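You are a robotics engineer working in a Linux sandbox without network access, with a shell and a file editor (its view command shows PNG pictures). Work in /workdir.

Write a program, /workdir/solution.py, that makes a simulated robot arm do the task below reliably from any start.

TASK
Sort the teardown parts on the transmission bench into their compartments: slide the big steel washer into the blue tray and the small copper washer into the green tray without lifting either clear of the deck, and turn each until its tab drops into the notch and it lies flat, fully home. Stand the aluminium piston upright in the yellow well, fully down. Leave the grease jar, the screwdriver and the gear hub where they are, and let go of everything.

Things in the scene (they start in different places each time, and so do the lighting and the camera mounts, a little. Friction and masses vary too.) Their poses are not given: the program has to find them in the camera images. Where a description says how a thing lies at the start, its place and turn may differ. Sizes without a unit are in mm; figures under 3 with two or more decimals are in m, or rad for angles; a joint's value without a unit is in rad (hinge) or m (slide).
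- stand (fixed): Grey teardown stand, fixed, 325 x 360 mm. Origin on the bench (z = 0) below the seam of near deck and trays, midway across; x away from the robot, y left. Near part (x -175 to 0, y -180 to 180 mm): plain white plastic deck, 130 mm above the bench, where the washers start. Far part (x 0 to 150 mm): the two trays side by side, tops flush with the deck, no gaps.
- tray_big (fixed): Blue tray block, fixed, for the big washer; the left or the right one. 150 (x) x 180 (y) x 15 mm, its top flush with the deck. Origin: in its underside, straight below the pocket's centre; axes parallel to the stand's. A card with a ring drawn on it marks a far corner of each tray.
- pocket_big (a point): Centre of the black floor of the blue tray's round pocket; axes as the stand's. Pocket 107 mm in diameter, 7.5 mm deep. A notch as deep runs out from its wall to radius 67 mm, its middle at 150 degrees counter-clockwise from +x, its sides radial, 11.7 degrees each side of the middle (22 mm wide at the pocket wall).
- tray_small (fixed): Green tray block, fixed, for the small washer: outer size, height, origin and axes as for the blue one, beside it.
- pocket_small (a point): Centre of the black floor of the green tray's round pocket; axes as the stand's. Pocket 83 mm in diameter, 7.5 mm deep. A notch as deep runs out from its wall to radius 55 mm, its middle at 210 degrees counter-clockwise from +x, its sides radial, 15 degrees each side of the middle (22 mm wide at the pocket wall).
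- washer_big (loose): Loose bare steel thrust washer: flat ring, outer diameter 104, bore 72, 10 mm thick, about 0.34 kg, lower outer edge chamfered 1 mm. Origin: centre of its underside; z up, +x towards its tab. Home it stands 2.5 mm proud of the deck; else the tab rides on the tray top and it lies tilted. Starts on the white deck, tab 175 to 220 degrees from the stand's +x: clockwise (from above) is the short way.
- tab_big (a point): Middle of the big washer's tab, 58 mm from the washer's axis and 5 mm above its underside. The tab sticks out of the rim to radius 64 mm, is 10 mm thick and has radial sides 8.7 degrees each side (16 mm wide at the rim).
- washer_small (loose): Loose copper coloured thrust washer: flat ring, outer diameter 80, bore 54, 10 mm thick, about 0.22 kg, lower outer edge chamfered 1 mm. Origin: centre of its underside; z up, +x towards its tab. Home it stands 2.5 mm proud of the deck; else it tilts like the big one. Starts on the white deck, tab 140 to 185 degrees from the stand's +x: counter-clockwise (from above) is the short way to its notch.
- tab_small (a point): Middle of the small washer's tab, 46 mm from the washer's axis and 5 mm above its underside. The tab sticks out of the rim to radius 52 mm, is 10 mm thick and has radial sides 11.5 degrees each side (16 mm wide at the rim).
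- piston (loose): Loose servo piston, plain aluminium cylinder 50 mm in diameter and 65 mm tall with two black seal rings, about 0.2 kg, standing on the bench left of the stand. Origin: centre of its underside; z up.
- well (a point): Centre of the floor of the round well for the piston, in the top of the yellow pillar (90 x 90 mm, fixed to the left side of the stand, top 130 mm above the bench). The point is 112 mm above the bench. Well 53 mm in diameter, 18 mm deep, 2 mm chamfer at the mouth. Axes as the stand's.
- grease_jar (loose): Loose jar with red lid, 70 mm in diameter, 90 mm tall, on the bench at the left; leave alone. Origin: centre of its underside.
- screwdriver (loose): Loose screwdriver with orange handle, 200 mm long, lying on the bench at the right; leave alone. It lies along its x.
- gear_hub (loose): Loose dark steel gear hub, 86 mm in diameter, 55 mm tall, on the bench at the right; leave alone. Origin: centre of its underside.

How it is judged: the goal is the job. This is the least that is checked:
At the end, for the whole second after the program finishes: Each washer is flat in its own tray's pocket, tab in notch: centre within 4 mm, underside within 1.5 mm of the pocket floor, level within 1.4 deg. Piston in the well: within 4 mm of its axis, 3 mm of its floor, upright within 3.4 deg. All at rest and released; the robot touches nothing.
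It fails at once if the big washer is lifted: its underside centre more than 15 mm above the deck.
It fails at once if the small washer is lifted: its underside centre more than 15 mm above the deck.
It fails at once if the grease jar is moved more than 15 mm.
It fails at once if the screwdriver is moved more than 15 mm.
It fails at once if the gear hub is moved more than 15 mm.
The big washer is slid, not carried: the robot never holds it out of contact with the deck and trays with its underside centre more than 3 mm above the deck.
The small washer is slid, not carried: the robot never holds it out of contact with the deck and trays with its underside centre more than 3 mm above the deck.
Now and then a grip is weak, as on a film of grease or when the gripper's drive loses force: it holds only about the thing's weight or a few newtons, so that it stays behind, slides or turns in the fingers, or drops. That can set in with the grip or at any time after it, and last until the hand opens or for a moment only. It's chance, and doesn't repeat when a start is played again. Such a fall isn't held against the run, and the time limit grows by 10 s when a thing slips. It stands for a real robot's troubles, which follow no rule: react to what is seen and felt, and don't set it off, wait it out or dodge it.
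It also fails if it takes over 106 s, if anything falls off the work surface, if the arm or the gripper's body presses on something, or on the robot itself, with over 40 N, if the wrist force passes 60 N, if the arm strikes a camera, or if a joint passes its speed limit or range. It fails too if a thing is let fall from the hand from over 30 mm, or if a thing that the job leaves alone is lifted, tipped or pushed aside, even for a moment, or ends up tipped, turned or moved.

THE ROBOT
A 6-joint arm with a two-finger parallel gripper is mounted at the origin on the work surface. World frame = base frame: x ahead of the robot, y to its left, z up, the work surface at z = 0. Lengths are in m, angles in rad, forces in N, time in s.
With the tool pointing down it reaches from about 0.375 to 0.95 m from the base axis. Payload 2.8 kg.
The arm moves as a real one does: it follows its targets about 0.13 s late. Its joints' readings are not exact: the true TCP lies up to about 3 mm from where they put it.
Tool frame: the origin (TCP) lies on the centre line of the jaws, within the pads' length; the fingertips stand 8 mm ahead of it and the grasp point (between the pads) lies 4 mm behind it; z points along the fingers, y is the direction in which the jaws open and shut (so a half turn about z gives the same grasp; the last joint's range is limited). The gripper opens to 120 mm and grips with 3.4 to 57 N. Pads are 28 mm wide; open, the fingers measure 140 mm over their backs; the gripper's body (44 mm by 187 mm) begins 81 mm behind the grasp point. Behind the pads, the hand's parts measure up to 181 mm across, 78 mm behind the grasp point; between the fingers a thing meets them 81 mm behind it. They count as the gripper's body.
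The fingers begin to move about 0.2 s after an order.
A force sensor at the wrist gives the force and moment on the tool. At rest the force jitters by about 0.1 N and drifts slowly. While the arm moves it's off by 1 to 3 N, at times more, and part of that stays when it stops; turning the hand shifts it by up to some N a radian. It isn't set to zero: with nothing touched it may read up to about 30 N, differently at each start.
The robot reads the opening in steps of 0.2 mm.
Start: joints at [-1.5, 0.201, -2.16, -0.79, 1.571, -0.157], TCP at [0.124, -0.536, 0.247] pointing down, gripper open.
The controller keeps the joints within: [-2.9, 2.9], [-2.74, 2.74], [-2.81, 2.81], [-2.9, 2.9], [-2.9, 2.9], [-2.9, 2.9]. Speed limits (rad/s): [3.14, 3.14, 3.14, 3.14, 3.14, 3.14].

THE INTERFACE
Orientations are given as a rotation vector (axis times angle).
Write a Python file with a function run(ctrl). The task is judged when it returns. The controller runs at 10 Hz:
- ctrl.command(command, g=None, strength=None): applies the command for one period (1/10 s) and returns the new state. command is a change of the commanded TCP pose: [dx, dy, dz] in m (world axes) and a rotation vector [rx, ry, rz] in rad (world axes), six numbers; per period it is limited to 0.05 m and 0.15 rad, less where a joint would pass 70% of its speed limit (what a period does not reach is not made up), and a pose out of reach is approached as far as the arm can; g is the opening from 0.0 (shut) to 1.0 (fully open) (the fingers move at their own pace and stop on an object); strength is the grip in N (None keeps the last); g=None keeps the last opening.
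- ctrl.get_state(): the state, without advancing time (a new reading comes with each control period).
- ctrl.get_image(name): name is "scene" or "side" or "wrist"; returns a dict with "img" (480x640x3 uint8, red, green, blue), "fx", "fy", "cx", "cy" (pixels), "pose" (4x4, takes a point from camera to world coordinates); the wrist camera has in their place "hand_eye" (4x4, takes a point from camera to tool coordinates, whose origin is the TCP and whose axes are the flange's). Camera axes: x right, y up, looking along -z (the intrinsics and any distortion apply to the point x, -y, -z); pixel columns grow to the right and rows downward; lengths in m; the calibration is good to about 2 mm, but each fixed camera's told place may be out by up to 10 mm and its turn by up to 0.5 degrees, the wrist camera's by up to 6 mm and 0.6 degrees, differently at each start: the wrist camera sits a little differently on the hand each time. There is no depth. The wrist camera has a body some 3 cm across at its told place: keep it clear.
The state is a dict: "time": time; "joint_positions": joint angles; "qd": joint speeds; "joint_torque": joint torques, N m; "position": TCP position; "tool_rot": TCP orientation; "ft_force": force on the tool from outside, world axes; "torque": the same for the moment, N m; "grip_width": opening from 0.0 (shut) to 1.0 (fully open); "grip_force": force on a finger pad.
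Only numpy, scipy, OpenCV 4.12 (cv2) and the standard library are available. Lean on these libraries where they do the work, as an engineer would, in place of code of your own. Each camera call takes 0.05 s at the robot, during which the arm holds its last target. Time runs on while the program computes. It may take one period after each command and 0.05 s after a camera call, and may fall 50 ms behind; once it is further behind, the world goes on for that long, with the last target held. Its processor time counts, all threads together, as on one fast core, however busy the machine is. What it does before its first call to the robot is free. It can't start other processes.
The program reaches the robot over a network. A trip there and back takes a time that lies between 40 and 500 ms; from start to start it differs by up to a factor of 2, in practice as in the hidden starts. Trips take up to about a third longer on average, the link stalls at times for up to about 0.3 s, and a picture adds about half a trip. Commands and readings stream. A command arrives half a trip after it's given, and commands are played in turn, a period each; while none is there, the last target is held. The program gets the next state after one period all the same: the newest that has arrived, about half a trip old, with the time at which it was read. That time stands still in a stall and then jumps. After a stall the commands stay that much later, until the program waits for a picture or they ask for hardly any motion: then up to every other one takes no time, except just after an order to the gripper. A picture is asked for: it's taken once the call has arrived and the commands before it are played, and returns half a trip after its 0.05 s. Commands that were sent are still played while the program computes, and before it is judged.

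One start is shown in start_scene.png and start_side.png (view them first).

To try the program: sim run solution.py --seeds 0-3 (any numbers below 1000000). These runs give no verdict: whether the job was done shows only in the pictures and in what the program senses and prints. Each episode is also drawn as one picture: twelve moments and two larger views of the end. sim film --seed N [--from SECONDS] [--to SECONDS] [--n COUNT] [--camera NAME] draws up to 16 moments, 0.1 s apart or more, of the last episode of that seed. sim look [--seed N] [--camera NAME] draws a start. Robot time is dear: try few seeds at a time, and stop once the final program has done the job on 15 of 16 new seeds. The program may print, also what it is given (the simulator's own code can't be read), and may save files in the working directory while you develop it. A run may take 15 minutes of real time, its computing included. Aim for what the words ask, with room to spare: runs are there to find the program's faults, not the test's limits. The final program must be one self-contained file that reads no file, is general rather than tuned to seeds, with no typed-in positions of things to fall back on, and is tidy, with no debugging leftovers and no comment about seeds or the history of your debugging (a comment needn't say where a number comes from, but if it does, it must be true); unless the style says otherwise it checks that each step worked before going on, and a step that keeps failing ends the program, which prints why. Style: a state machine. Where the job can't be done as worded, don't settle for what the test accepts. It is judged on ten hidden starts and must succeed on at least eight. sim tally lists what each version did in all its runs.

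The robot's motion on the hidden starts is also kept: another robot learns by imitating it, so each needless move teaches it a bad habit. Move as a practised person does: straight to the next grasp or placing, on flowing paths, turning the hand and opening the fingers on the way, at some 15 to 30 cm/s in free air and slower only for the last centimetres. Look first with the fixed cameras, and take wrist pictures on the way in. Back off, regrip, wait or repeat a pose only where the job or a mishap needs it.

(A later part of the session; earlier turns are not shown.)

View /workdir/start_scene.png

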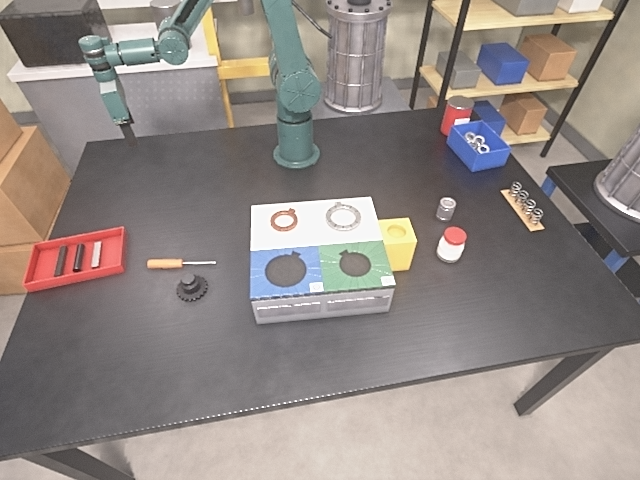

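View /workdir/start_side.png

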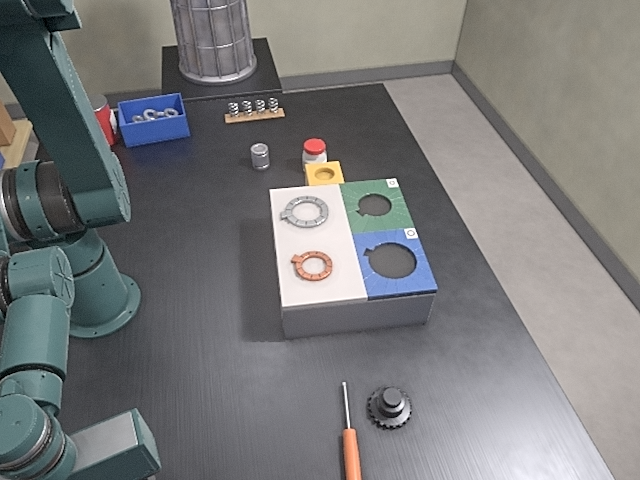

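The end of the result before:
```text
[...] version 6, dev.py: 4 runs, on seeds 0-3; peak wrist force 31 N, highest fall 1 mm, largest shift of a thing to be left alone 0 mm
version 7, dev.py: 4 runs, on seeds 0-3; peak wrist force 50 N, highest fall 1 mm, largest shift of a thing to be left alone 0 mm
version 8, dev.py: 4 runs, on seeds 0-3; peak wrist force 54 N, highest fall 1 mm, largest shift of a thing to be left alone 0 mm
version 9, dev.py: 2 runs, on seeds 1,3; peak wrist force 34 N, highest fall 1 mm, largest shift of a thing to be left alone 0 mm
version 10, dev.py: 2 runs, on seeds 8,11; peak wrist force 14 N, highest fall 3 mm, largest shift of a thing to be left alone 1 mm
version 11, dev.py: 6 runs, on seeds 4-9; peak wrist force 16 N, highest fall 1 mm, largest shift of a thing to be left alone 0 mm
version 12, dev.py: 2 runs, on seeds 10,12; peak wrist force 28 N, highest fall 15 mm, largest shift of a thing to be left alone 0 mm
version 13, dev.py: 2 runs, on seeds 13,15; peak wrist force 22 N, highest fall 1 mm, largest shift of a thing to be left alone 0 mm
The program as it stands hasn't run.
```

```bash
cd /workdir && sed -n 330,446p part1.py; echo -------; sed -n 318,346p part2.py; cat rp.py dbg.py lg.py
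```

```bash
cd /workdir && python3 t7.py 22673 41722 18720
```

```text
        shift = offsets[best[1]] + 0.25 * (after - before) / np.maximum(2 * here - before - after, 1e-3)
        weight = visible * (peaks[best] > 0) * here ** 2 / (here ** 2 + 36)
        return middle + np.clip(shift, -reach, reach)[:, None] * normal, normal, weight


def scan(views, outlines_for, blur=0.0):
    """Score from 0 to 1 of each candidate; `outlines_for(view)` gives them in the stand's frame."""
    score, count = 0.0, 0.0
    for view in views:
        outlines = outlines_for(view)
        total, seen = view.agreement(apply(view.to_camera, outlines).astype(np.float32), blur)
        score, count = score + total, count + seen
    return score / np.maximum(count, 0.4 * len(views) * outlines.shape[1])


def fit(view, outline_at, prior, covariance, start, free, reaches, dark_left=0):
    """Fit the outline `outline_at(x)` (camera coordinates) to the picture, under a Gaussian prior on x.

    Only the entries `free` of x change the outline. Returns x and its covariance.
    """
    pixel_noise, step = 1.5, 1e-5
    x, information = start.copy(), np.linalg.inv(covariance)
    for reach in reaches:
        outline = outline_at(x)
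        target, normal, weight = view.snap(outline, reach, dark_left)
        here = view.pixels(outline).mean(1)
        jacobian = np.zeros((len(here), len(x)))
        for i in free:
            moved = view.pixels(outline_at(x + step * np.eye(len(x))[i])).mean(1)
            jacobian[:, i] = np.sum((moved - here) * normal, 1) / step
        error, change = np.sum((target - here) * normal, 1), np.zeros(len(x))
        for _ in range(3):
            robust = weight / (1 + ((error - jacobian @ change) / (0.4 * reach)) ** 2) ** 2 / pixel_noise ** 2
            hessian = information + jacobian.T @ (jacobian * robust[:, None])
            change = np.linalg.solve(hessian, jacobian.T @ (robust * error) + information @ (prior - x))
        x += change
    return x, np.linalg.inv(hessian)


@dataclass
class Sighting:
    """A part as seen, in the stand's frame: the centre of a washer's underside or the piston's middle."""
    position: np.ndarray
    axis: np.ndarray
    angle: float = 0.0
    score: float = 0.0

    @property
    def tilt(self):
        return np.arccos(min(1.0, abs(self.axis[2])))


class Eyes:
    """Keeps the estimate of the stand's pose, the cameras' mounting errors and the well's place."""

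    STAND, WELL = slice(0, 6), 24
    SLOTS = {"wrist": slice(6, 12), "scene": slice(12, 18), "side": slice(18, 24)}
    COLOURS = {"bench": (80, 80, 80), "deck": (230, 230, 225), "pocket": (75, 75, 75),
               BIG: (75, 105, 175), SMALL: (85, 150, 105)}

    def __init__(self, ctrl):
        self.ctrl = ctrl
        self.x = np.zeros(25)
        fixed = [6 * MM] * 3 + [0.3 * DEG] * 3
        self.covariance = np.diag(np.square(
            [0.03, 0.03, 1.2 * MM, 0.15 * DEG, 0.15 * DEG, 3 * DEG] + [3 * MM] * 3 + [0.3 * DEG] * 3
            + fixed + fixed + [0.01]))
        self.pockets = self.outline = self.first_views = self.first_piston = None
        self.hand_seen = False
        self.pillar = pillar_outline()

    @property
    def stand(self):
        return transform(self.x[:3], self.x[3:6])

    @property
    def stand_yaw(self):
        return self.x[5]

    @property
    def well(self):
        return np.array([self.x[self.WELL], HALF_WIDTH + PILLAR_HALF, WELL_FLOOR_Z])

    def stand_to_camera(self, view, x):
        error = x[view.slot]
        return np.linalg.inv(view.mount @ transform(error[:3], error[3:])) @ transform(x[:3], x[3:6])

    def stand_edges(self, x):
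        return np.concatenate([self.outline, self.pillar + (x[self.WELL], HALF_WIDTH + PILLAR_HALF, 0)])

    def fit_stand(self, view, reach, pillar=True):
        """Refine the estimate from the stand's edges, which lie within `reach` of where they are expected."""
        edges_at = self.stand_edges if pillar else lambda x: self.outline
        view.to_camera = self.stand_to_camera(view, self.x)
        shifts = grid(span(reach, reach / 6), span(reach, reach / 6), [0.0])
        best = shifts[scan([view], lambda _: edges_at(self.x)[::2] + shifts[:, None, None], 1.5).argmax()]
        start = self.x.copy()
        start[:3] += self.stand[:3, :3] @ best
        free = np.r_[self.STAND, view.slot, self.WELL]
        x, covariance = fit(view, lambda x: apply(self.stand_to_camera(view, x), edges_at(x)),
                            self.x, self.covariance, start, free, (7, 4, 2.5, 2))
        view.to_camera = self.stand_to_camera(view, x)
        total, seen = view.agreement(apply(view.to_camera, edges_at(x))[None])
        view.score = total[0] / max(seen[0], 30)
        if view.score > 0.3:
            self.x, self.covariance = x, covariance
        view.to_camera = self.stand_to_camera(view, self.x)
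        return view.score > 0.3

    # Fixed cameras.

    def fixed_views(self):
        shots = {name: self.ctrl.get_image(name) for name in ("scene", "side")}
        views = [View(shot, shot["pose"], self.SLOTS[name]) for name, shot in shots.items()]
        for view in views:
            view.to_camera = self.stand_to_camera(view, self.x)
        return views
-------

    def tow_washer(self):
        """Slide the washer to its pocket.

        Its leading rim would catch at the seam, so up to there the fingers grip the bore and rock the washer
        back on to its trailing rim. Then they go loose, and sink with the washer as it tips into the pocket.
        """
        washer, pocket = self.washer, self.eyes.pockets[self.washer]
        other = SMALL if washer is BIG else BIG
        obstacles = (washer_discs(other, self.washers[other].position, self.washers[other].angle)
                     + washer_discs(other, self.eyes.pockets[other], other.notch_angle))
        track = plan_tow(washer, self.washers[washer], pocket, obstacles)
        rim = track[:, 0] + washer.radius
        gone, left = (np.linalg.norm(track - end, axis=1) for end in track[[0, -1]])
        path = np.tile(self.arm.pose, (len(track), 1))
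        path[:, :2] = track
        rocked = np.interp(gone, [0, 0.025], [0, 1]) * (rim[0] < self.PAST_SEAM)
        sunk = np.interp(left, [4 * MM, washer.pocket_radius - washer.bore], [1, 0])
        path[:, 2] = (self.TOW_Z + rocked * self.ROCK_RISE) * (1 - sunk) + self.TURN_Z * sunk
        path[:, 5] = self.ROCK * rocked * np.interp(rim - self.PAST_SEAM, [0.005, 0.06], [1, 0])

        def set_fingers():
            place = self.arm.pose[:2]
            grip = place[0] + washer.radius < self.PAST_SEAM or np.linalg.norm(place - pocket[:2]) < 6 * MM
            self.arm.fingers(bore_opening(washer, self.GRIP_PLAY if grip else self.TOW_PLAY), self.WASHER_GRIP)

        set_fingers()
        self.arm.hold(2)
        arrived = self.arm.follow(path, slow_end(path, 0.018, 0.04, np.where(abs(rim) < 0.012, 0.1, 0.16)), watch=set_fingers)
"""replay recorded pictures through the current vision code"""
import pickle,sys,time
from part1 import *
from dbg import *
np.set_printoptions(precision=1,suppress=True,linewidth=200)
def replay(k):
    log,pics,calls,side=pickle.load(open(f'data/r_{k}.pkl','rb'))
    class C:
        def get_image(s,n):return s.p[1] if n=='wrist' else [p for p in pics if p[0]==n][0][1]
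        def get_state(s):return s.p[2]
    c=C();e=Eyes(c);V=e.fixed_views();e.find_stand(V);W=e.find_washers(V)
    for i,name,args,o in calls:
        p=pics[i];c.p=p
        v=e.wrist_view([drum(q.position,w.radius+.003,.01) for w,q in W.items() if w.name!=args[1]]+([drum(o['position'],{'big washer':.055,'small washer':.043}[args[1]],.01)] if args[1] else []))
        if args[1]: W[BIG if 'big' in args[1] else SMALL]=Sighting(**o)
        yield e,v,p[3],name,{'big washer':BIG,'small washer':SMALL}.get(args[1]),Sighting(**o)
if __name__=='__main__':
  O=[]
  for k in sys.argv[1:]:
    for e,v,st,name,w,o in replay(k):
        if w: m=e.measure_washer(v,w,o,.003,st.startswith('appr'));print(k,st,w.name,round(m.angle/DEG%360,1),(m.position-e.pockets[w])*1e3,round(m.tilt/DEG,1),[(round(float(a),2),round(float(b[2]*1e3-122.5),1)) for a,b in v.fits],np.sort(v.evidence)[-2:]*100)
        else: m=e.measure_piston(v,o.position[None],o.axis)
        O.append(draw(v,[(v.last,(0,255,0)),(apply(v.to_camera,e.stand_edges(e.x)),(0,0,255))],2,(140,130,480,430)))
  sheet(O,3,'m.png')
import numpy as np,cv2
def draw(view,outs,k=2,crop=None):
    im=cv2.resize(view.shot['img'][...,::-1],None,fx=k,fy=k,interpolation=cv2.INTER_CUBIC).copy()
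    for o,c in outs:
        m,n,v=view.trace(o)
        for p,vv in zip(m,v):
            if abs(p).max()<2000: cv2.circle(im,tuple((((p+.5)*k-.5)*16).round().astype(int).tolist()),16,c if vv else (255,0,255),-1,cv2.LINE_AA,4)
    return im if crop is None else im[crop[1]*k:crop[3]*k,crop[0]*k:crop[2]*k]
def sheet(I,n,name):
    while len(I)%n:I.append(I[0]*0)
    cv2.imwrite(name,np.vstack([np.hstack(I[i:i+n]) for i in range(0,len(I),n)]))
import pickle,sys,numpy as np
np.set_printoptions(precision=1,suppress=True,linewidth=200)
L=pickle.load(open(f'data/r_{sys.argv[1]}.pkl','rb'))[0];f0=L[0][3]['ft_force']
for n,t,g,s in L:
    if len(sys.argv)<3 or float(sys.argv[2])<=s['time']<=float(sys.argv[3]): print(f"{s['time']:.2f} {n:16s}",t[:3]*1e3,round(t[3]*57.3),s['position']*1e3,s['ft_force']-f0,g and round(g*120,1),round(s['grip_width']*120,1),round(s['grip_force'],1))
```

```text
22673 fixed [-132.   323.    32.5] 0.61
  12 approach_piston | [-132.   323.6   32.6] t0.0 a-28 s0.72 0.13
  13 sight_well | [-0.7 -1.8 -0. ] t0.0 a-52 s0.36 | [-0.9  1.1 -2.1] t0.0 a-113 s0.39 | [  6.8  -9.6 -23.9] t4.8 a119 s0.42 0.78
  14 approach_piston | [-104.6  127.6  162.5] t0.0 a22 s0.10 0.14
    [51.8 37.1 26.5 19.1 18.8 18.6 17.5 17.4]
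  15 search_piston | [-122.3  156.1  155. ] t90.0 a120 s0.52 5.8
  18 approach_piston | [-121.2  155.5  155.2] t89.7 a117 s0.74 | [-122.9  158.9  155.1] t88.7 a-63 s0.56 0.23
  19 approach_piston | [-88.7  91.2 162.5] t0.0 a172 s0.55 0.13
  20 sight_well | [-0.9  1.8  0.1] t0.0 a121 s0.42 | [-0.7  0.8  1.5] t0.0 a58 s0.44 | [ 0.6 -1.8  3.8] t4.7 a104 s0.53 0.68
  21 approach_piston | [-85.2  94.9 162.5] t0.0 a-96 s0.52 0.11
  22 sight_well | [-1.2  2.2  0. ] t0.0 a108 s0.41 | [-1.1  1.4  1.2] t0.0 a81 s0.44 | [-0.3 -0.9  2. ] t5.2 a109 s0.49 0.68
  23 sight_well | [-1.1  2.3  0. ] t0.0 a125 s0.40 | [ 0.5 -2.5  5.9] t0.0 a83 s0.49 | [-0.3 -0.8  1.7] t5.3 a107 s0.53 0.54
  24 approach_piston | [-93.3  98.1 162.5] t0.0 a-100 s0.51 0.1
  25 sight_well | [-0.6  0.1  0.1] t0.0 a124 s0.40 | [-0.2 -0.1  1.5] t0.0 a104 s0.43 | [ 0.7 -1.8 -0.7] t5.1 a104 s0.55 0.59
41722 fixed [-230.   373.    32.5] 0.6
  10 approach_piston | [-231.6  372.3   32.5] t0.0 a-33 s0.48 0.1
    [55.8 24.2 20.1 19.8 19.8 19.4 18.6 16. ]
  11 search_piston | [-228.8  373.1   32.5] t0.0 a0 s0.56 2.72
  14 approach_piston | [-230.6  372.1   32.5] t0.0 a-80 s0.52 0.11
    [41.6 35.8 20.5 19.6 19.3 18.9 17.8 17.3]
  15 search_piston | [-223.1  400.3   25. ] t90.0 a75 s0.42 3.82
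  18 approach_piston | [-226.9  401.1   24.3] t89.5 a81 s0.78 | [-226.1  406.    24.7] t89.1 a-99 s0.61 0.19
  19 approach_piston | [-86.5  90.3 162.5] t0.0 a-103 s0.58 0.11
  20 sight_well | [-0.4 -1.6  0.1] t0.0 a-114 s0.40 | [-0.4 -1.1  0.7] t0.0 a-79 s0.39 | [-0.5 -1.3  0.4] t0.6 a-72 s0.42 0.63
  21 check_piston | [-29.7 225.4 145.7] t0.0 a-143 s0.64 0.07
18720 fixed [-198.   459.    32.5] 0.75
  8 approach_piston | [-203.7  462.    32.6] t0.0 a-19 s0.79 0.11
  9 sight_well | [-0.6  1.   0. ] t0.0 a80 s0.44 | [-0.5  0.4  1.8] t0.0 a70 s0.48 | [ 0.2  1.7 -3.5] t0.8 a70 s0.46 0.66
  10 check_piston | [-31.4 224.  146. ] t0.0 a-2 s0.60 0.11
```

View /workdir/m.png

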